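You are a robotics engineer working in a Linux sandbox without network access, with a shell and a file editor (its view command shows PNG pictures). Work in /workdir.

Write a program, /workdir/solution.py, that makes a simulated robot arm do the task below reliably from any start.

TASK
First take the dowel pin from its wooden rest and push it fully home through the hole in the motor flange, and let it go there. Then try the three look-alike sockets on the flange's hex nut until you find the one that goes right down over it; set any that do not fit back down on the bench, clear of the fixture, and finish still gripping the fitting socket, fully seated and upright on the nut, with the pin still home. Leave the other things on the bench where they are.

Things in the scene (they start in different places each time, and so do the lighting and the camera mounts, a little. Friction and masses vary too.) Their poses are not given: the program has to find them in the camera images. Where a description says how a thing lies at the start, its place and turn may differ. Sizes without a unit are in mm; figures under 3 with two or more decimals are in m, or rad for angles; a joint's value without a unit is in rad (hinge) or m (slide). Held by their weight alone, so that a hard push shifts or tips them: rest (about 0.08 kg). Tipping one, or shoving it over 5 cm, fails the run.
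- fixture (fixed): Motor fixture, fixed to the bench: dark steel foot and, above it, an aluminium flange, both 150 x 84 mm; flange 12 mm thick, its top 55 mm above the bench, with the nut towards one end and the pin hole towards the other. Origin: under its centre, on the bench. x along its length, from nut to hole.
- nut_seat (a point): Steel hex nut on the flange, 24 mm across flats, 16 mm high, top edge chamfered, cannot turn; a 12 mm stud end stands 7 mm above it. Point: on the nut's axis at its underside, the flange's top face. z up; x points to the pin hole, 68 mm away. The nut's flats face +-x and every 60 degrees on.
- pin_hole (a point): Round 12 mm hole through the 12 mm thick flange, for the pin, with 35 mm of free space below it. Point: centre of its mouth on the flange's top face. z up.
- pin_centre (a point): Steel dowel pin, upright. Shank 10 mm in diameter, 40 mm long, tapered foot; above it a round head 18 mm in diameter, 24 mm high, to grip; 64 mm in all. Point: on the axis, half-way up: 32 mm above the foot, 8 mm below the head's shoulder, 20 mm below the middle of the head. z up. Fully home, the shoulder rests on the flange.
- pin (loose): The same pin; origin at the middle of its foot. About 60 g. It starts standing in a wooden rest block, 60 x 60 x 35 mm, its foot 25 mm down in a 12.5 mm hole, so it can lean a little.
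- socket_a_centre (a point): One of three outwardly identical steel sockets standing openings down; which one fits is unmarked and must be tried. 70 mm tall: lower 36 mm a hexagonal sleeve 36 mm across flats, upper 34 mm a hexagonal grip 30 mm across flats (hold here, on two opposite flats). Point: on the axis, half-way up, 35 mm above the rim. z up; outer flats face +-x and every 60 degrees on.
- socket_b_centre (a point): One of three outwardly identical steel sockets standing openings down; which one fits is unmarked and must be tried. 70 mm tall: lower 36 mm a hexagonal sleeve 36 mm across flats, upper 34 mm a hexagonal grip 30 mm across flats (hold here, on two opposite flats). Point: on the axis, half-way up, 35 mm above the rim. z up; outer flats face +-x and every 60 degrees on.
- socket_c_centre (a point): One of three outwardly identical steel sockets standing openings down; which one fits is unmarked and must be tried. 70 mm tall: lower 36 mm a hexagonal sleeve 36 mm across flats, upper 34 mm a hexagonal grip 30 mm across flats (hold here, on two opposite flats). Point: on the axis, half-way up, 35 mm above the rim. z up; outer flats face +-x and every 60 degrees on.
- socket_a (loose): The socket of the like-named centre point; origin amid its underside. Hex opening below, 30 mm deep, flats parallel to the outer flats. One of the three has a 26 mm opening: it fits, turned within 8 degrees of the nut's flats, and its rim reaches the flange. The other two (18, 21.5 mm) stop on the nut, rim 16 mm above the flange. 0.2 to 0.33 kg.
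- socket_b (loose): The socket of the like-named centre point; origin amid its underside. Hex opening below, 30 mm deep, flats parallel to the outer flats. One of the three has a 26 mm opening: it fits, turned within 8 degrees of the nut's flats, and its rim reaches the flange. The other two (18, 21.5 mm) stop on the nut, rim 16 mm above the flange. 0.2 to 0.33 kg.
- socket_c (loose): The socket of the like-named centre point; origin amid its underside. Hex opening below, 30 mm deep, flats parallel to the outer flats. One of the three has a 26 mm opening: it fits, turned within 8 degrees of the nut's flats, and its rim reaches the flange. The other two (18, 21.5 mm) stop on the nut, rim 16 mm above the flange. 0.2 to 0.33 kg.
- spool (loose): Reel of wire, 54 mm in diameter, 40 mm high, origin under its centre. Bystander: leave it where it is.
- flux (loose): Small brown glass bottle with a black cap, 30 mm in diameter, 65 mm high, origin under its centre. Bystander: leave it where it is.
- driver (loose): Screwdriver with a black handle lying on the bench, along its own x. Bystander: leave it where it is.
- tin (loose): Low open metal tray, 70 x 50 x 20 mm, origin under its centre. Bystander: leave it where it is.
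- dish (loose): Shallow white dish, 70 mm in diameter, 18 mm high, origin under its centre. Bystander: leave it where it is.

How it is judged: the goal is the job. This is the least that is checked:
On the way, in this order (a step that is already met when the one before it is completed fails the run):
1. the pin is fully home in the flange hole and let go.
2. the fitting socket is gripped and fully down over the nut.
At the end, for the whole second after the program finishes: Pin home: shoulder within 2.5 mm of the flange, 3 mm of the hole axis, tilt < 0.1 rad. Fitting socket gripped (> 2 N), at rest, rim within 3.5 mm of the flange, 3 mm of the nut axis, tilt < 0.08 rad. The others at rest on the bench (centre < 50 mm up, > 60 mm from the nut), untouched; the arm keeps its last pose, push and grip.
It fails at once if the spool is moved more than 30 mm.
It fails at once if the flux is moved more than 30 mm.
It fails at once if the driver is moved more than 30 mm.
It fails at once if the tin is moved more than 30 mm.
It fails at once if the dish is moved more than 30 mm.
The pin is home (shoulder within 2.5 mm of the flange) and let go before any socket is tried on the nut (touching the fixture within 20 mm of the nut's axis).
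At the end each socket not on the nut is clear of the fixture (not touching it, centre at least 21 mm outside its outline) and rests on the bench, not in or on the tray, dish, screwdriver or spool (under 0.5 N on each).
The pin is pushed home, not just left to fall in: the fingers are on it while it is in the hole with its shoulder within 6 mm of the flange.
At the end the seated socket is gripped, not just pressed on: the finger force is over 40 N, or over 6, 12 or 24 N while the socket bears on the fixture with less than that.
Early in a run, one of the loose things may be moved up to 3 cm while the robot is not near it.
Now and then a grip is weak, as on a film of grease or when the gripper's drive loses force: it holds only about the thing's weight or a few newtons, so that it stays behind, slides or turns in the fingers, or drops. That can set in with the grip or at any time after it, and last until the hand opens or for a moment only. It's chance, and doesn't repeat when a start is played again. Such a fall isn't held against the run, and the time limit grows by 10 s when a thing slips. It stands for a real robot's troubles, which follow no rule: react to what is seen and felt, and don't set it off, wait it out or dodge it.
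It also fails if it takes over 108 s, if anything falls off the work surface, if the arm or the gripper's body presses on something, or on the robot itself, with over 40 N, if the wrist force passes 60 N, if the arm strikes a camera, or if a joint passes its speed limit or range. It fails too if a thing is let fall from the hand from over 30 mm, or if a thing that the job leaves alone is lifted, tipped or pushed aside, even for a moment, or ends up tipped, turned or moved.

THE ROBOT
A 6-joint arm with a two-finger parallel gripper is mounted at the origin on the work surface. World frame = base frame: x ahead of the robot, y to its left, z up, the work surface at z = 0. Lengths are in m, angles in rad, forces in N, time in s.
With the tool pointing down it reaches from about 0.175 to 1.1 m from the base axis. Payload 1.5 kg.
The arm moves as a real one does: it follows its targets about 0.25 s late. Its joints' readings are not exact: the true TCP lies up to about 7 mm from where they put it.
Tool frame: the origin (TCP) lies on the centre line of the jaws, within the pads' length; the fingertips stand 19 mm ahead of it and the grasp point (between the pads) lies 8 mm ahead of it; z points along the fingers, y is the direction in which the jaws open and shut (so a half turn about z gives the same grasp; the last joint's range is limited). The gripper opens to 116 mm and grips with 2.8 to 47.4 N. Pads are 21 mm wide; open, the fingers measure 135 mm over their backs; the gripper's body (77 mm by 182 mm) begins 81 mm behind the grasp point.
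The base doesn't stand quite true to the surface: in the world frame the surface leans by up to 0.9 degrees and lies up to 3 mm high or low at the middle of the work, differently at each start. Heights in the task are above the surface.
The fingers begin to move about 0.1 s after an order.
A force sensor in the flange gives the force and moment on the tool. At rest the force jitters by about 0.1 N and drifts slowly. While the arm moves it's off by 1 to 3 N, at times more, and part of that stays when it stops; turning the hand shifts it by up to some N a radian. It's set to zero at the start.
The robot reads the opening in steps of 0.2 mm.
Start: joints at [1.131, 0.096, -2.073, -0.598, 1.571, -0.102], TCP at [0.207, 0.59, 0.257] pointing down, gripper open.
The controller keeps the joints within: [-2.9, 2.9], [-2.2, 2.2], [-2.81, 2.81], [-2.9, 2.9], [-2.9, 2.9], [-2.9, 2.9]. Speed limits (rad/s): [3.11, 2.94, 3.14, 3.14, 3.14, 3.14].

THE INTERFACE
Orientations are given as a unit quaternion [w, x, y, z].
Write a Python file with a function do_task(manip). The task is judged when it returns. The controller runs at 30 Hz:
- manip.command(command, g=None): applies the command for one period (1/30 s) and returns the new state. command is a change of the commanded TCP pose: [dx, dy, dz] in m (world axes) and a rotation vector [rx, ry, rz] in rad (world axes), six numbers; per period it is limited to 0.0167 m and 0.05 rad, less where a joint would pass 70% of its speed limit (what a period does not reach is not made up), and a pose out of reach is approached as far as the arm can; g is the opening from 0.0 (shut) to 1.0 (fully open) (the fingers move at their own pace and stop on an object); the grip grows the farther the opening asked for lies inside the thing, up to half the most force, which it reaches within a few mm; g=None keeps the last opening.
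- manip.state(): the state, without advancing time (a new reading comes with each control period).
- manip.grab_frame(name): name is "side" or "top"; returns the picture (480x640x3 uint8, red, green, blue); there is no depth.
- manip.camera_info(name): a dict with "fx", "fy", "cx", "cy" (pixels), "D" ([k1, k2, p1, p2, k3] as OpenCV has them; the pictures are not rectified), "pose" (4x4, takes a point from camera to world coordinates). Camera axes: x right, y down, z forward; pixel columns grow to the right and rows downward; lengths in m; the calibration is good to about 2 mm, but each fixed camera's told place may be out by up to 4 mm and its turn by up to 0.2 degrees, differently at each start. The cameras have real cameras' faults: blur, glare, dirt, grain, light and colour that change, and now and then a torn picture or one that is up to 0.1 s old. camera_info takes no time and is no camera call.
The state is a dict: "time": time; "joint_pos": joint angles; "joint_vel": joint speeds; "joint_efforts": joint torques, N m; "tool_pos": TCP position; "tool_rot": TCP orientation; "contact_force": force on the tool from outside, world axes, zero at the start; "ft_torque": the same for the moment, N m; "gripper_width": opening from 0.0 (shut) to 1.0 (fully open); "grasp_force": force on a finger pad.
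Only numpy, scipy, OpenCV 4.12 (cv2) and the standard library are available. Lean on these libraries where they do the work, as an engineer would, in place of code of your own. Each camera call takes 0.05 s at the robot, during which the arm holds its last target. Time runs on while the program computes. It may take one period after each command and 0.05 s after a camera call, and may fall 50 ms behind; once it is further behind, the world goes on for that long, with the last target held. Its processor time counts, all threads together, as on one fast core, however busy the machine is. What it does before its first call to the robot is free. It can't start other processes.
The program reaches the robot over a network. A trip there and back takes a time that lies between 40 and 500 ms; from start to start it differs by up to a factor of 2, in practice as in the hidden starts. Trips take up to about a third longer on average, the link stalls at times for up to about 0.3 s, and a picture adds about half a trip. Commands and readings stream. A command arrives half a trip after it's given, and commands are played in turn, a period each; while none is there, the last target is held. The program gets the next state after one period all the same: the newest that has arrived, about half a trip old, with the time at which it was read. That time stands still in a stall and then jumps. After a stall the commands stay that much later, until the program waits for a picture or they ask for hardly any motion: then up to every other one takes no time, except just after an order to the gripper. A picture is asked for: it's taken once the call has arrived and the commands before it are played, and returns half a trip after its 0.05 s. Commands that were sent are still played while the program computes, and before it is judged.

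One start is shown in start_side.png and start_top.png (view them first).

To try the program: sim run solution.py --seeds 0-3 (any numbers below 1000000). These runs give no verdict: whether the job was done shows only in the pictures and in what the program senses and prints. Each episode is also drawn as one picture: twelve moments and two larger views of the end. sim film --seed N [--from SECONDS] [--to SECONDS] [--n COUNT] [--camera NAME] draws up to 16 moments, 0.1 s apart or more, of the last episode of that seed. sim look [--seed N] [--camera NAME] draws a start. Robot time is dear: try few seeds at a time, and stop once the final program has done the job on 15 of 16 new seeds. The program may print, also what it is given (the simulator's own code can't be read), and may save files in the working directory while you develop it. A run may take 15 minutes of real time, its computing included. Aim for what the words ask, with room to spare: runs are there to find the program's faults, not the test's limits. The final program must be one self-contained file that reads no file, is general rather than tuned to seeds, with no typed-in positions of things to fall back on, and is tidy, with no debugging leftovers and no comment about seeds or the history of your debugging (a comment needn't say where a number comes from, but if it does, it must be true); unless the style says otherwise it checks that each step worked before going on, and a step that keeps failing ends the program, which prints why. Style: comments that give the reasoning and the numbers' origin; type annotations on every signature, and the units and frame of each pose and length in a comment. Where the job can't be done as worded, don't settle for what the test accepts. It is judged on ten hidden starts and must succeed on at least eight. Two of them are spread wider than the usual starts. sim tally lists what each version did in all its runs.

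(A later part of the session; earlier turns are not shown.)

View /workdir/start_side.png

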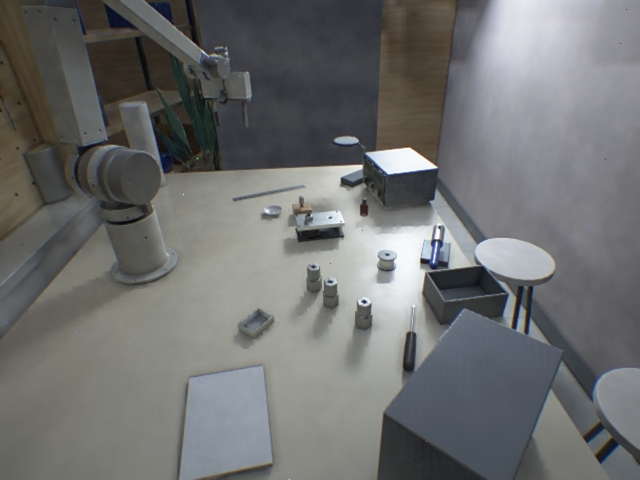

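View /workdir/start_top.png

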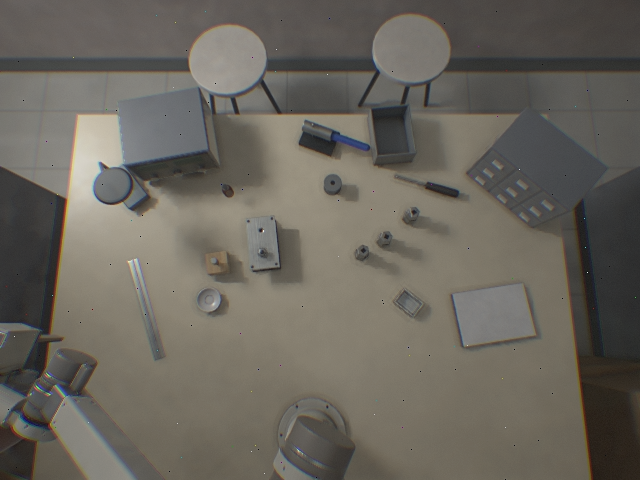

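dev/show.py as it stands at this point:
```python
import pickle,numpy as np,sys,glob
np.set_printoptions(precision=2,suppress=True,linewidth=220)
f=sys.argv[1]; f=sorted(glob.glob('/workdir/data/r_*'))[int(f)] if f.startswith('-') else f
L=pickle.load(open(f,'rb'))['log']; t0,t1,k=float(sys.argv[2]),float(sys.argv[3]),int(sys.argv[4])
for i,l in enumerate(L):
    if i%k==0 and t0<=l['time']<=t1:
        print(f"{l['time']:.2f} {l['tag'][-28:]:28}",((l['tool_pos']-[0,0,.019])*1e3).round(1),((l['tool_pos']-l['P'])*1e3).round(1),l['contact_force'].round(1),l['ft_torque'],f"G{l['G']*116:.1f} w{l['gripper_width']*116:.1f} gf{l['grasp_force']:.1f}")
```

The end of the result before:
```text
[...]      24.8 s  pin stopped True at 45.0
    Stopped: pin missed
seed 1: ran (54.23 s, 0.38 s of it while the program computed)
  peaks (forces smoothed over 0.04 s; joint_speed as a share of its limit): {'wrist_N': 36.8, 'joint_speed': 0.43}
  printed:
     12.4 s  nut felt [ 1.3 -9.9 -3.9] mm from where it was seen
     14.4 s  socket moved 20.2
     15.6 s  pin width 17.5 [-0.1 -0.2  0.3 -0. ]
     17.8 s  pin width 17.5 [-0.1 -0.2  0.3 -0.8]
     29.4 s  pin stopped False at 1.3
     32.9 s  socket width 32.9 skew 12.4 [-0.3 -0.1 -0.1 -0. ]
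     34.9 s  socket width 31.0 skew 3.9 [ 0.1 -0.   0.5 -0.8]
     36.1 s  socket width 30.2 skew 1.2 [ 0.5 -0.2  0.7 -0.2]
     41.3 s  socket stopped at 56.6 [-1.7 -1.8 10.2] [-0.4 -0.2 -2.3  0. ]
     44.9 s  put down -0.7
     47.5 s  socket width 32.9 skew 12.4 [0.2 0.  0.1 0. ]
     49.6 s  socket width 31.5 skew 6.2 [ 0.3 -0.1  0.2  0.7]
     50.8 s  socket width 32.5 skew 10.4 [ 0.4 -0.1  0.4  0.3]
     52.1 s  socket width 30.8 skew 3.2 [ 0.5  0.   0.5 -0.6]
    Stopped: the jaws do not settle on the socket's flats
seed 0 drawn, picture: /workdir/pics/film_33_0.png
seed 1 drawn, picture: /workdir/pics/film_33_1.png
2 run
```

```bash
cd /workdir; ls data/r_*; for k in -2 -1; do python3 - <<E
import pickle,glob
L=pickle.load(open(sorted(glob.glob('data/r_*'))[$k],'rb'))['log']; print($k,L[-1]['time'])
E
done; python3 dev/show.py -2 15.8 25 4 | cut -c1-170; sim film --seed 0 --from 15.5 --to 25 --n 12 --camera side
```

View /workdir/pics/film_33_0.png

```text
data/r_1799222700.258.pkl
data/r_1799222881.634.pkl
data/r_1799222916.340.pkl
-2 24.775
-1 52.7917
15.86 take_pin.travel.move         [650.1 203.2  71.2] [-1.5 -5.1 15.3] [ 1.6  0.1 -0.4] [ 0.   -0.04 -0.  ] G42.0 w42.0 gf0.0
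16.52 take_pin.grip.wait           [651.8 208.7  57.2] [0.2 0.4 1.1] [ 1.1 -0.2  0.3] [-0.   -0.05 -0.  ] G13.0 w42.0 gf0.0
16.65 take_pin.grip.wait           [651.7 208.7  56.9] [0.1 0.4 0.9] [ 1.2 -0.3  0.1] [ 0.   -0.05 -0.01] G13.0 w42.0 gf0.0
16.77 take_pin.grip.wait           [651.7 208.7  56.8] [0.1 0.4 0.8] [ 1.2 -0.3  0. ] [-0.02 -0.04 -0.01] G13.0 w33.8 gf0.0
16.92 take_pin.grip.wait           [651.7 208.7  56.8] [0.1 0.4 0.8] [ 1.1 -0.5  0.3] [-0.03 -0.02 -0.01] G13.0 w17.3 gf23.8
17.04 take_pin.release.wait        [651.7 208.7  56.8] [0.1 0.4 0.8] [ 0.9 -0.5  0.3] [-0.01 -0.02 -0.01] G32.0 w17.3 gf23.7
17.18 take_pin.release.wait        [651.7 208.7  56.8] [0.1 0.4 0.8] [ 1.1 -0.4  0.2] [-0.01 -0.03 -0.01] G32.0 w17.3 gf23.7
17.31 take_pin.rotate.move         [651.7 208.7  56.8] [0.1 0.4 0.7] [ 1.  -0.4 -0.2] [-0.01 -0.04  0.  ] G32.0 w25.5 gf0.0
17.44 take_pin.rotate.move         [651.7 208.7  56.8] [0.1 0.4 0.8] [ 1.1 -0.4 -0.1] [-0.02 -0.04 -0.  ] G32.0 w31.5 gf0.0
17.58 take_pin.rotate.move         [651.7 208.7  56.8] [0.1 0.4 0.8] [ 1.2 -0.3 -0.4] [-0.01 -0.04  0.  ] G32.0 w31.9 gf0.0
17.72 take_pin.rotate.move         [651.7 208.7  56.8] [0.1 0.4 0.8] [ 1.   0.2 -0.1] [-0.03 -0.07 -0.01] G32.0 w31.9 gf0.0
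17.85 take_pin.rotate.move         [651.7 208.7  56.8] [0.1 0.4 0.7] [ 3.5 -0.7 -0.5] [-0.03 -0.1  -0.02] G32.0 w31.9 gf0.0
17.98 take_pin.rotate.move         [651.7 208.7  56.8] [0.1 0.4 0.7] [ 3.6 -1.7  0.2] [-0.09 -0.16 -0.02] G32.0 w31.9 gf0.0
18.12 take_pin.rotate.move         [651.7 208.7  56.8] [0.1 0.4 0.8] [ 5.8 -3.2 -0.2] [-0.1  -0.2  -0.05] G32.0 w31.9 gf0.0
18.25 take_pin.rotate.move         [651.7 208.7  56.8] [0.1 0.4 0.8] [ 5.7 -5.6 -0.3] [-0.16 -0.23 -0.06] G32.0 w31.9 gf0.0
18.38 take_pin.rotate.move         [651.7 208.7  56.8] [0.1 0.4 0.8] [ 8.  -6.1  1. ] [-0.22 -0.26 -0.07] G32.0 w31.9 gf0.0
18.52 take_pin.rotate.move         [651.7 208.7  56.8] [0.1 0.4 0.8] [ 7.1 -8.4 -0. ] [-0.29 -0.28 -0.09] G32.0 w31.9 gf0.0
18.65 take_pin.rotate.move         [651.7 208.7  56.8] [0.1 0.4 0.8] [ 7.3 -9.5 -0.6] [-0.35 -0.27 -0.11] G32.0 w31.9 gf0.0
18.77 take_pin.grip.wait           [651.7 208.7  56.8] [0.1 0.4 0.8] [  7.7 -11.3   0.5] [-0.39 -0.27 -0.13] G13.0 w31.9 gf0.0
18.91 take_pin.grip.wait           [651.7 208.7  56.8] [0.1 0.4 0.8] [  7.9 -12.4   0. ] [-0.43 -0.26 -0.15] G13.0 w31.9 gf0.0
19.04 take_pin.grip.wait           [651.7 208.7  56.8] [0.1 0.4 0.8] [  7.2 -13.6  -0.2] [-0.54 -0.25 -0.14] G13.0 w27.5 gf0.0
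19.18 take_pin.grip.wait           [651.9 208.7  56.9] [0.3 0.4 0.9] [  6.8 -12.8  -0.1] [-0.48 -0.21 -0.13] G13.0 w17.9 gf23.1
19.32 home_pin.take_pin.move       [652.1 208.7  57.1] [0.5 0.4 0.1] [  7.1 -12.5  -0.8] [-0.46 -0.22 -0.13] G13.0 w17.9 gf23.1
19.44 home_pin.take_pin.move       [652.1 208.7  57.1] [ 0.5  0.4 -7.5] [  7.  -12.4  -0.7] [-0.46 -0.21 -0.13] G13.0 w17.9 gf23.1
19.58 home_pin.take_pin.move       [652.1 208.7  57.1] [  0.5   0.4 -16.6] [  7.1 -12.5  -0.8] [-0.47 -0.23 -0.13] G13.0 w17.9 gf23.1
19.71 home_pin.take_pin.move       [651.9 208.7  58. ] [  0.2   0.3 -23.7] [  7.1 -12.5  -0.9] [-0.43 -0.25 -0.14] G13.0 w17.9 gf23.1
19.85 home_pin.take_pin.move       [651.2 208.5  65.9] [ -0.4   0.2 -21.6] [  6.9 -12.7  -1.5] [-0.43 -0.27 -0.12] G13.0 w17.9 gf23.1
19.98 home_pin.take_pin.move       [652.  208.7  76. ] [  0.4   0.4 -10.6] [  7.2 -12.8  -0.8] [-0.44 -0.25 -0.14] G13.0 w17.9 gf23.1
20.12 insert_pin.travel.move       [652.5 208.8  83.8] [ 0.9  0.5 -3. ] [  7.2 -12.4  -0.5] [-0.43 -0.25 -0.14] G13.0 w17.9 gf23.1
20.24 insert_pin.travel.move       [652.3 208.8  86.5] [  0.7   0.4 -14.6] [  7.  -12.5  -0.7] [-0.43 -0.25 -0.14] G13.0 w17.9 gf23.1
20.38 insert_pin.travel.move       [651.7 208.6  86.9] [  0.1   0.3 -38.1] [  7.4 -12.7  -1.3] [-0.44 -0.25 -0.15] G13.0 w17.9 gf23.1
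20.51 insert_pin.travel.move       [650.5 208.4  92.7] [  0.9   4.2 -50.6] [  6.9 -12.5  -2.1] [-0.43 -0.24 -0.13] G13.0 w17.9 gf23.1
20.64 insert_pin.travel.move       [651.6 208.6 110.4] [ 21.8  45.3 -35.9] [  7.6 -13.1  -1.5] [-0.45 -0.25 -0.14] G13.0 w17.9 gf23.1
20.78 insert_pin.travel.move       [651.7 208.2 132.6] [ 48.9 100.5 -10.5] [  6.1 -11.8  -1.2] [-0.33 -0.23 -0.13] G13.0 w17.9 gf23.1
20.91 insert_pin.travel.move       [647.5 191.2 148.4] [ 68.1 131.6   5.4] [  8.4 -11.   -0.3] [-0.3  -0.33 -0.15] G13.0 w17.9 gf23.1
21.04 insert_pin.travel.move       [626.4 149.4 149.6] [ 70.3 137.8   6.5] [  6.2 -12.1  -0.8] [-0.4  -0.25 -0.14] G13.0 w17.9 gf23.1
21.18 insert_pin.travel.move       [604.  101.6 149.4] [ 71.1 138.    6.3] [  7.6 -12.7  -0.5] [-0.42 -0.25 -0.13] G13.0 w17.9 gf23.1
21.32 insert_pin.travel.move       [580.3  50.2 149.7] [ 67.9 129.    8.5] [  7.  -11.4  -0.9] [-0.4  -0.26 -0.13] G13.0 w17.9 gf23.1
21.45 insert_pin.travel.move       [557.5   1.8 149.6] [46.7 83.7 23.4] [  7.  -12.6  -0.4] [-0.43 -0.25 -0.12] G13.0 w17.9 gf23.1
21.57 insert_pin.travel.move       [537.6 -39.8 148.6] [23.5 35.2 39.7] [  6.4 -12.1  -0.3] [-0.51 -0.23 -0.14] G13.0 w17.9 gf23.1
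21.71 insert_pin.travel.move       [525.3 -65.  142.3] [11.1 10.1 37.2] [  6.6 -13.5  -0.1] [-0.52 -0.22 -0.15] G13.0 w17.9 gf23.1
21.84 insert_pin.travel.move       [520.7 -71.3 128.2] [ 6.6  3.8 20.3] [  8.1 -12.2   0.3] [-0.43 -0.25 -0.13] G13.0 w17.9 gf23.1
21.98 insert_pin.settle.wait       [516.1 -72.1 113.2] [2.  3.  5.2] [  6.8 -12.3  -0.8] [-0.41 -0.23 -0.15] G13.0 w17.9 gf23.1
22.11 ome_pin.insert_pin.feel_down [515.  -73.1 109.6] [0.9 2.  1.8] [  7.4 -12.4  -0.6] [-0.43 -0.25 -0.13] G13.0 w17.9 gf23.1
22.23 ome_pin.insert_pin.feel_down [515.2 -73.9 109.8] [1.1 1.3 2.9] [  6.9 -12.1  -0.3] [-0.42 -0.25 -0.14] G13.0 w17.9 gf23.1
22.38 ome_pin.insert_pin.feel_down [514.9 -74.4 109.7] [0.9 0.8 2.9] [  7.4 -11.9  -0.3] [-0.42 -0.25 -0.14] G13.0 w17.9 gf23.1
22.52 ome_pin.insert_pin.feel_down [514.5 -74.7 108.7] [0.5 0.6 2.6] [  7.2 -11.7  -0.3] [-0.42 -0.25 -0.13] G13.0 w17.9 gf23.1
22.65 ome_pin.insert_pin.feel_down [514.3 -74.8 107.9] [0.3 0.5 2.8] [  7.2 -12.4  -0.4] [-0.42 -0.25 -0.12] G13.0 w17.9 gf23.1
22.78 ome_pin.insert_pin.feel_down [514.3 -74.8 107.4] [0.3 0.5 2.8] [  7.5 -12.4  -0.7] [-0.42 -0.25 -0.14] G13.0 w17.9 gf23.1
22.92 ome_pin.insert_pin.feel_down [514.2 -74.8 106.6] [0.2 0.4 2.6] [  7.3 -12.2  -0.3] [-0.42 -0.28 -0.15] G13.0 w17.9 gf23.1
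23.03 ome_pin.insert_pin.feel_down [514.2 -74.8 105.9] [0.1 0.5 2.8] [  7.1 -12.4  -0.3] [-0.43 -0.25 -0.13] G13.0 w17.9 gf23.1
23.18 ome_pin.insert_pin.feel_down [514.2 -74.8 105.3] [0.1 0.4 2.8] [  7.  -12.4  -0.4] [-0.44 -0.26 -0.15] G13.0 w17.9 gf23.1
23.32 ome_pin.insert_pin.feel_down [514.2 -74.8 104.5] [0.1 0.4 2.7] [  7.2 -12.2  -0.3] [-0.41 -0.26 -0.14] G13.0 w17.9 gf23.1
23.44 ome_pin.insert_pin.feel_down [514.3 -74.8 103.8] [0.1 0.4 2.8] [  7.  -12.   -0.5] [-0.42 -0.25 -0.14] G13.0 w17.9 gf23.1
23.57 ome_pin.insert_pin.feel_down [514.3 -74.9 103.1] [0.1 0.4 2.8] [  7.3 -12.3  -0.3] [-0.43 -0.25 -0.13] G13.0 w17.9 gf23.1
23.72 ome_pin.insert_pin.feel_down [514.3 -74.9 102.4] [0.1 0.4 2.7] [  7.  -12.3  -0.2] [-0.43 -0.25 -0.13] G13.0 w17.9 gf23.1
23.85 ome_pin.insert_pin.feel_down [514.3 -74.9 101.7] [0.1 0.4 2.7] [  7.3 -12.3  -0.4] [-0.43 -0.25 -0.14] G13.0 w17.9 gf23.1
23.98 ome_pin.insert_pin.feel_down [514.3 -74.9 101. ] [0.1 0.4 2.7] [  7.1 -12.5  -0.4] [-0.43 -0.25 -0.13] G13.0 w17.9 gf23.1
24.06 ome_pin.insert_pin.feel_down [514.4 -74.9 100.6] [0.1 0.4 2.9] [  7.2 -12.5  -0.8] [-0.44 -0.26 -0.14] G13.0 w17.9 gf23.1
24.06 ome_pin.insert_pin.feel_down [514.4 -74.9 100.6] [0.1 0.4 2.9] [  7.2 -12.5  -0.8] [-0.44 -0.26 -0.14] G13.0 w17.9 gf23.1
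24.38 ome_pin.insert_pin.feel_down [514.9 -75.   99.7] [0.7 0.2 2.5] [  7.  -12.7   4.5] [-0.47 -0.19 -0.14] G13.0 w17.9 gf23.2
24.51 ome_pin.insert_pin.feel_down [515.1 -75.1  99.6] [0.8 0.2 2.9] [  7.  -12.8   6.4] [-0.45 -0.18 -0.14] G13.0 w17.9 gf23.3
24.64 ome_pin.insert_pin.feel_down [515.3 -75.1  99.6] [1.1 0.1 2.9] [  6.9 -12.4   7.4] [-0.49 -0.16 -0.14] G13.0 w17.9 gf23.4
24.77 ome_pin.insert_pin.feel_down [515.6 -75.2  99.5] [1.4 0.  2.9] [  6.4 -12.3   9.6] [-0.51 -0.12 -0.14] G13.0 w17.9 gf23.4
picture: /workdir/pics/part_1_0.png
```

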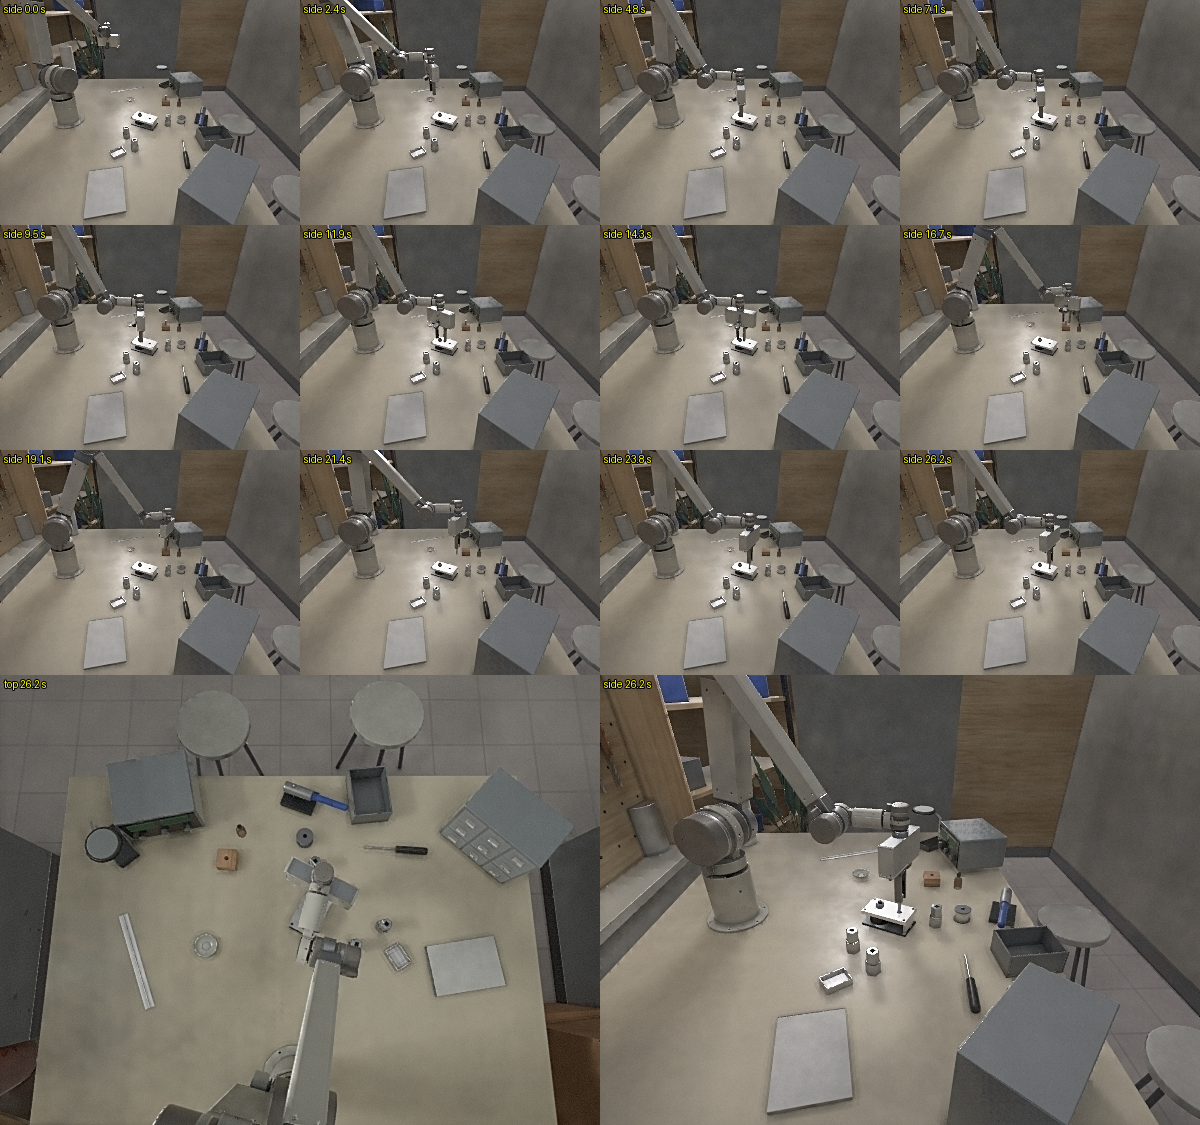

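```bash
cd /workdir; python3 dev/show.py -2 6.8 14 3 | cut -c1-170; python3 dev/show.py -2 16.7 17.0 1 | cut -c1-170;  python3 -c "
import cv2
a=cv2.imread('pics/film_33_0.png'); cv2.imwrite('/tmp/a.png',cv2.resize(a[860:940,850:950],None,fx=10,fy=10,interpolation=cv2.INTER_CUBIC))"
```

View /tmp/a.png

```text
6.86 run.feel_fixture.feel_down   [461.6 -40.1  59.1] [0.4 0.2 2.2] [ 7.3 -7.3  0.1] [-0.25 -0.27 -0.1 ] G56.0 w56.0 gf0.0
6.96 run.feel_fixture.feel_down   [461.5 -40.1  58.7] [0.3 0.3 2.2] [ 7.4 -7.3  0.1] [-0.23 -0.26 -0.1 ] G56.0 w56.0 gf0.0
7.06 run.feel_fixture.feel_down   [461.4 -40.1  58.2] [0.2 0.3 2.2] [ 7.5 -7.3  0.1] [-0.25 -0.26 -0.08] G56.0 w56.0 gf0.0
7.17 run.feel_fixture.feel_down   [461.3 -40.1  57.8] [0.1 0.3 2.2] [ 7.5 -7.2  0.4] [-0.24 -0.26 -0.08] G56.0 w56.0 gf0.0
7.26 run.feel_fixture.feel_down   [461.4 -40.1  57.5] [0.1 0.3 2.2] [ 7.4 -7.3  0.1] [-0.27 -0.26 -0.09] G56.0 w56.0 gf0.0
7.36 run.feel_fixture.feel_down   [461.4 -40.1  57.1] [0.1 0.3 2.2] [ 7.7 -7.5  0. ] [-0.25 -0.26 -0.08] G56.0 w56.0 gf0.0
7.47 run.feel_fixture.feel_down   [461.4 -40.1  56.6] [0.1 0.3 2.2] [ 7.6 -7.6  0.1] [-0.26 -0.26 -0.08] G56.0 w56.0 gf0.0
7.57 run.feel_fixture.feel_down   [461.4 -40.1  56.3] [0.  0.3 2.2] [ 7.8 -7.4  0.2] [-0.26 -0.26 -0.1 ] G56.0 w56.0 gf0.0
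7.67 run.feel_fixture.feel_down   [461.4 -40.1  55.9] [0.  0.3 2.2] [ 7.8 -7.2 -0.3] [-0.25 -0.27 -0.1 ] G56.0 w56.0 gf0.0
7.77 run.feel_fixture.feel_down   [461.4 -40.1  55.5] [-0.   0.3  2.1] [ 7.9 -7.3  0. ] [-0.26 -0.27 -0.08] G56.0 w56.0 gf0.0
7.87 run.feel_fixture.feel_down   [461.4 -40.1  55. ] [-0.   0.3  2.2] [ 7.9 -7.3  0.2] [-0.25 -0.28 -0.1 ] G56.0 w56.0 gf0.0
7.97 run.feel_fixture.feel_down   [461.4 -40.1  54.6] [-0.1  0.3  2.2] [ 7.7 -7.4  0.1] [-0.25 -0.28 -0.09] G56.0 w56.0 gf0.0
8.06 run.feel_fixture.wait        [461.5 -40.1  54.5] [ 0.   0.3 -4.6] [-5.3 -6.7 19.7] [0.54 2.7  0.34] G56.0 w56.0 gf9.9
8.16 run.feel_fixture.wait        [461.5 -40.1  54.5] [ 0.   0.3 -4.6] [-9.4 -6.9 27.4] [0.76 3.6  0.48] G56.0 w56.0 gf13.6
8.27 run.feel_fixture.wait        [461.5 -40.1  54.5] [-0.   0.3 -4.5] [-4.1 -6.5 17.6] [0.45 2.43 0.31] G56.0 w56.0 gf8.8
8.36 run.feel_fixture.feel_nut    [461.4 -40.1  55.1] [-0.1  0.3 -4. ] [ 7.9 -7.9  0.4] [-0.26 -0.3  -0.08] G46.0 w56.0 gf0.0
8.46 run.feel_fixture.feel_nut    [460.7 -39.9  56. ] [-0.8  0.4 -3. ] [ 7.7 -7.3  0.1] [-0.26 -0.29 -0.09] G46.0 w56.0 gf0.0
8.57 run.feel_fixture.feel_nut    [460.8 -40.   57.6] [-0.7  0.4 -1.5] [ 7.9 -7.3 -0.2] [-0.24 -0.27 -0.09] G46.0 w55.5 gf0.0
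8.67 run.feel_fixture.feel_nut    [460.8 -40.   58.5] [-0.7  0.4 -0.5] [ 7.5 -7.8 -0.4] [-0.27 -0.27 -0.08] G46.0 w47.9 gf0.0
8.75 run.feel_fixture.feel_nut    [460.8 -40.   58.9] [-0.7  0.4 -0.1] [ 7.6 -7.4 -0.4] [-0.27 -0.27 -0.09] G45.1 w46.4 gf0.0
8.86 run.feel_fixture.feel_nut    [460.8 -40.   59.1] [-0.7  0.4  0.1] [ 7.6 -7.5 -0.5] [-0.26 -0.26 -0.09] G44.2 w46.0 gf0.0
8.96 run.feel_fixture.feel_nut    [460.7 -39.9  59.2] [-0.8  0.4  0.1] [ 7.8 -7.5 -0.2] [-0.26 -0.26 -0.09] G43.2 w45.6 gf0.0
9.07 run.feel_fixture.feel_nut    [460.7 -39.9  59.2] [-0.8  0.4  0.2] [ 7.5 -7.6 -0.4] [-0.26 -0.27 -0.09] G42.3 w44.6 gf0.0
9.17 run.feel_fixture.feel_nut    [460.7 -39.9  59.3] [-0.8  0.4  0.2] [ 7.5 -7.5 -0.2] [-0.26 -0.25 -0.09] G41.4 w43.7 gf0.0
9.26 run.feel_fixture.feel_nut    [460.7 -39.9  59.3] [-0.8  0.4  0.2] [ 7.4 -7.6 -0.3] [-0.26 -0.26 -0.09] G40.5 w42.7 gf0.0
9.37 run.feel_fixture.feel_nut    [460.7 -39.9  59.3] [-0.8  0.4  0.2] [ 7.8 -7.6 -0.4] [-0.27 -0.27 -0.09] G39.5 w41.8 gf0.0
9.45 run.feel_fixture.feel_nut    [460.7 -39.9  59.3] [-0.8  0.4  0.2] [ 7.6 -7.5 -0.4] [-0.27 -0.26 -0.08] G38.6 w41.0 gf0.0
9.57 run.feel_fixture.feel_nut    [460.7 -39.9  59.3] [-0.8  0.4  0.2] [ 7.6 -7.5 -0.1] [-0.26 -0.26 -0.08] G37.9 w39.9 gf0.0
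9.67 run.feel_fixture.feel_nut    [460.7 -39.9  59.3] [-0.8  0.4  0.2] [ 7.2 -7.6 -0.3] [-0.26 -0.26 -0.08] G37.0 w39.1 gf0.0
9.77 run.feel_fixture.feel_nut    [460.7 -39.9  59.3] [-0.8  0.4  0.2] [ 7.3 -7.5 -0.1] [-0.27 -0.27 -0.08] G36.1 w38.4 gf0.0
9.86 run.feel_fixture.feel_nut    [461.1 -40.   59.5] [-0.3  0.3  0.5] [ 7.2 -7.5 -0.2] [-0.26 -0.26 -0.09] G35.2 w37.8 gf0.0
9.96 run.feel_fixture.feel_nut    [461.7 -40.2  59.9] [0.2 0.2 0.8] [ 7.5 -7.7  0.1] [-0.27 -0.26 -0.08] G34.4 w36.9 gf0.0
10.06 run.feel_fixture.feel_nut    [461.8 -40.2  59.9] [0.3 0.2 0.9] [ 7.8 -7.4  0.1] [-0.27 -0.27 -0.1 ] G33.7 w35.9 gf0.0
10.16 run.feel_fixture.feel_nut    [461.8 -40.2  59.9] [0.3 0.2 0.9] [ 7.5 -7.6  0.1] [-0.27 -0.25 -0.09] G32.7 w35.1 gf0.0
10.26 run.feel_fixture.feel_nut    [461.8 -40.2  59.9] [0.3 0.2 0.9] [ 7.2 -7.6  0.1] [-0.27 -0.25 -0.09] G31.8 w34.2 gf0.0
10.36 run.feel_fixture.feel_nut    [461.8 -40.2  59.9] [0.3 0.2 0.9] [ 7.5 -7.8  0.1] [-0.26 -0.25 -0.09] G31.0 w33.4 gf0.0
10.47 run.feel_fixture.feel_nut    [461.8 -40.2  59.9] [0.3 0.2 0.9] [ 7.6 -7.5  0.3] [-0.27 -0.25 -0.09] G30.1 w32.5 gf0.0
10.57 run.feel_fixture.feel_nut    [461.8 -40.2  59.9] [0.3 0.2 0.9] [ 7.3 -7.8 -0. ] [-0.27 -0.26 -0.09] G29.2 w31.7 gf0.0
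10.67 run.feel_fixture.feel_nut    [461.8 -40.2  59.9] [0.3 0.2 0.9] [ 7.5 -7.6  0.1] [-0.26 -0.26 -0.09] G28.4 w30.8 gf0.0
10.77 run.feel_fixture.feel_nut    [461.8 -40.2  59.9] [0.3 0.2 0.9] [ 7.4 -7.5  0.2] [-0.26 -0.27 -0.09] G27.5 w30.0 gf0.0
10.87 run.feel_fixture.feel_nut    [461.8 -40.3  59.9] [0.3 0.1 0.9] [  8.  -10.3  -0.9] [-0.81 -0.38 -0.07] G26.6 w29.1 gf1.3
10.97 run.feel_fixture.move        [461.8 -40.6  59.9] [ 0.3 -0.2  0.9] [ 10.5 -13.1  -4.7] [-1.39 -0.94 -0.03] G56.0 w28.3 gf2.8
11.07 run.feel_fixture.move        [461.8 -41.   60. ] [ 0.3 -0.3  0.9] [ 11.2 -15.6  -7.8] [-1.89 -1.07 -0.02] G56.0 w27.4 gf4.1
11.16 run.feel_fixture.move        [461.8 -40.6  60. ] [0.3 0.5 0.9] [ 7.  -7.1 -0.3] [-0.23 -0.26 -0.09] G56.0 w29.3 gf0.0
11.26 run.feel_fixture.move        [461.9 -40.5  60. ] [0.3 1.  0.9] [ 7.  -7.8 -0.1] [-0.27 -0.26 -0.08] G56.0 w40.1 gf0.0
11.37 run.feel_fixture.move        [461.9 -40.5  60. ] [0.3 1.4 0.9] [ 6.9 -6.9 -0.1] [-0.23 -0.25 -0.08] G56.0 w53.0 gf0.0
11.46 run.feel_fixture.move        [461.9 -40.5  60. ] [0.3 1.7 0.9] [ 7.6 -6.2 -0.7] [-0.21 -0.26 -0.08] G56.0 w55.5 gf0.0
11.56 run.feel_fixture.move        [461.9 -40.5  60. ] [0.3 2.1 0.9] [ 6.1 -4.9  0.1] [-0.16 -0.24 -0.08] G56.0 w56.0 gf0.0
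11.67 run.feel_fixture.move        [461.9 -40.5  60. ] [0.3 2.4 0.9] [ 5.7 -4.2  0.1] [-0.13 -0.21 -0.05] G56.0 w56.0 gf0.0
11.77 run.feel_fixture.move        [461.9 -40.5  60. ] [0.3 2.7 0.9] [ 4.7 -3.1 -0.2] [-0.08 -0.18 -0.03] G56.0 w56.0 gf0.0
11.86 run.feel_fixture.move        [461.9 -40.5  60. ] [0.3 2.7 0.9] [ 3.4 -2.2  0.1] [-0.05 -0.14 -0.04] G56.0 w56.0 gf0.0
11.96 run.feel_fixture.move        [461.9 -40.5  60. ] [0.3 2.6 0.9] [ 3.8 -1.3 -0.6] [-0.03 -0.12 -0.  ] G56.0 w56.0 gf0.0
12.07 run.feel_fixture.feel_nut    [461.9 -40.5  60. ] [0.3 2.6 0.9] [ 2.4 -0.8 -0.5] [-0.02 -0.08 -0.  ] G46.0 w56.0 gf0.0
12.17 run.feel_fixture.feel_nut    [461.9 -40.5  60. ] [0.3 2.6 0.9] [ 1.5 -0.5 -0.7] [-0.01 -0.05  0.  ] G46.0 w56.0 gf0.0
12.27 run.feel_fixture.feel_nut    [461.9 -40.5  60. ] [0.3 2.6 0.9] [ 1.  -0.4 -0.4] [-0.01 -0.03  0.  ] G46.0 w55.5 gf0.0
12.36 run.feel_fixture.feel_nut    [461.8 -40.9  60. ] [0.2 2.2 0.9] [ 1.3  0.1 -0.4] [ 0.01 -0.03 -0.  ] G46.0 w48.3 gf0.0
12.47 run.feel_fixture.feel_nut    [461.8 -41.6  60. ] [0.2 1.4 0.9] [ 1.1  0.3 -0.1] [ 0.01 -0.03  0.01] G45.1 w46.2 gf0.0
12.56 run.feel_fixture.feel_nut    [461.7 -42.2  60. ] [0.1 0.9 0.9] [ 1.3  0.1 -0.2] [ 0.01 -0.05 -0.01] G44.2 w46.0 gf0.0
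12.67 run.feel_fixture.feel_nut    [461.7 -42.5  60. ] [0.1 0.6 0.9] [ 1.  -0.1 -0.2] [ 0.01 -0.05 -0.01] G43.2 w45.8 gf0.0
12.76 run.feel_fixture.feel_nut    [461.7 -42.6  60. ] [0.1 0.4 1. ] [ 1.1  0.  -0.1] [ 0.02 -0.04 -0.01] G42.5 w45.0 gf0.0
12.87 run.feel_fixture.feel_nut    [462.3 -42.8  60.3] [0.7 0.3 1.3] [ 1.3 -0.1 -0.1] [ 0.   -0.06 -0.  ] G41.6 w43.9 gf0.0
12.96 run.feel_fixture.feel_nut    [462.4 -42.8  60.4] [0.8 0.2 1.3] [ 1.6 -0.1 -0. ] [ 0.01 -0.04 -0.  ] G40.7 w43.1 gf0.0
13.05 run.feel_fixture.feel_nut    [462.4 -42.8  60.4] [0.8 0.2 1.3] [ 1.4 -0.1 -0.2] [ 0.   -0.05 -0.  ] G39.8 w42.6 gf0.0
13.16 run.feel_fixture.feel_nut    [462.4 -42.8  60.4] [0.8 0.2 1.3] [ 1.3 -0.2 -0.1] [ 0.01 -0.05 -0.01] G39.1 w41.4 gf0.0
13.27 run.feel_fixture.feel_nut    [462.4 -42.8  60.4] [0.8 0.2 1.3] [ 1.4 -0.  -0.2] [ 0.01 -0.04 -0.  ] G38.2 w40.5 gf0.0
13.37 run.feel_fixture.feel_nut    [462.4 -42.8  60.3] [0.8 0.2 1.3] [ 1.4  0.  -0. ] [-0.   -0.05 -0.01] G37.3 w39.7 gf0.0
13.47 run.feel_fixture.feel_nut    [462.2 -42.8  60.2] [0.6 0.3 1.2] [ 1.4  0.2 -0.3] [ 0.02 -0.05  0.  ] G36.5 w38.9 gf0.0
13.56 run.feel_fixture.feel_nut    [462.2 -42.8  60.2] [0.6 0.3 1.2] [ 1.2 -0.2 -0. ] [ 0.01 -0.04 -0.01] G35.6 w38.2 gf0.0
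16.72 take_pin.grip.wait           [651.7 208.7  56.9] [0.1 0.4 0.8] [ 1.1 -0.   0.2] [-0.   -0.04  0.  ] G13.0 w39.9 gf0.0
16.74 take_pin.grip.wait           [651.7 208.7  56.8] [0.1 0.4 0.8] [ 1.2 -0.4  0. ] [-0.   -0.04 -0.  ] G13.0 w37.6 gf0.0
16.77 take_pin.grip.wait           [651.7 208.7  56.8] [0.1 0.4 0.8] [ 1.2 -0.3  0. ] [-0.02 -0.04 -0.01] G13.0 w33.8 gf0.0
16.81 take_pin.grip.wait           [651.7 208.7  56.8] [0.1 0.4 0.8] [ 0.9 -0.  -0.1] [-0.   -0.04  0.  ] G13.0 w29.8 gf0.0
16.83 take_pin.grip.wait           [651.7 208.7  56.8] [0.1 0.4 0.8] [ 1.1 -0.2 -0.1] [-0.01 -0.05 -0.  ] G13.0 w26.8 gf0.0
16.88 take_pin.grip.wait           [651.7 208.7  56.8] [0.1 0.4 0.8] [ 1.3 -0.3  0. ] [-0.   -0.04 -0.01] G13.0 w20.3 gf0.0
16.92 take_pin.grip.wait           [651.7 208.7  56.8] [0.1 0.4 0.8] [ 1.1 -0.5  0.3] [-0.03 -0.02 -0.01] G13.0 w17.3 gf23.8
16.94 take_pin.grip.wait           [651.7 208.7  56.8] [0.1 0.4 0.8] [ 0.9 -0.3  0.2] [ 0.01 -0.02 -0.01] G13.0 w17.3 gf23.7
16.98 take_pin.grip.wait           [651.7 208.7  56.8] [0.1 0.4 0.8] [ 1.4 -0.2  0.4] [-0.   -0.03 -0.01] G13.0 w17.3 gf23.7
```

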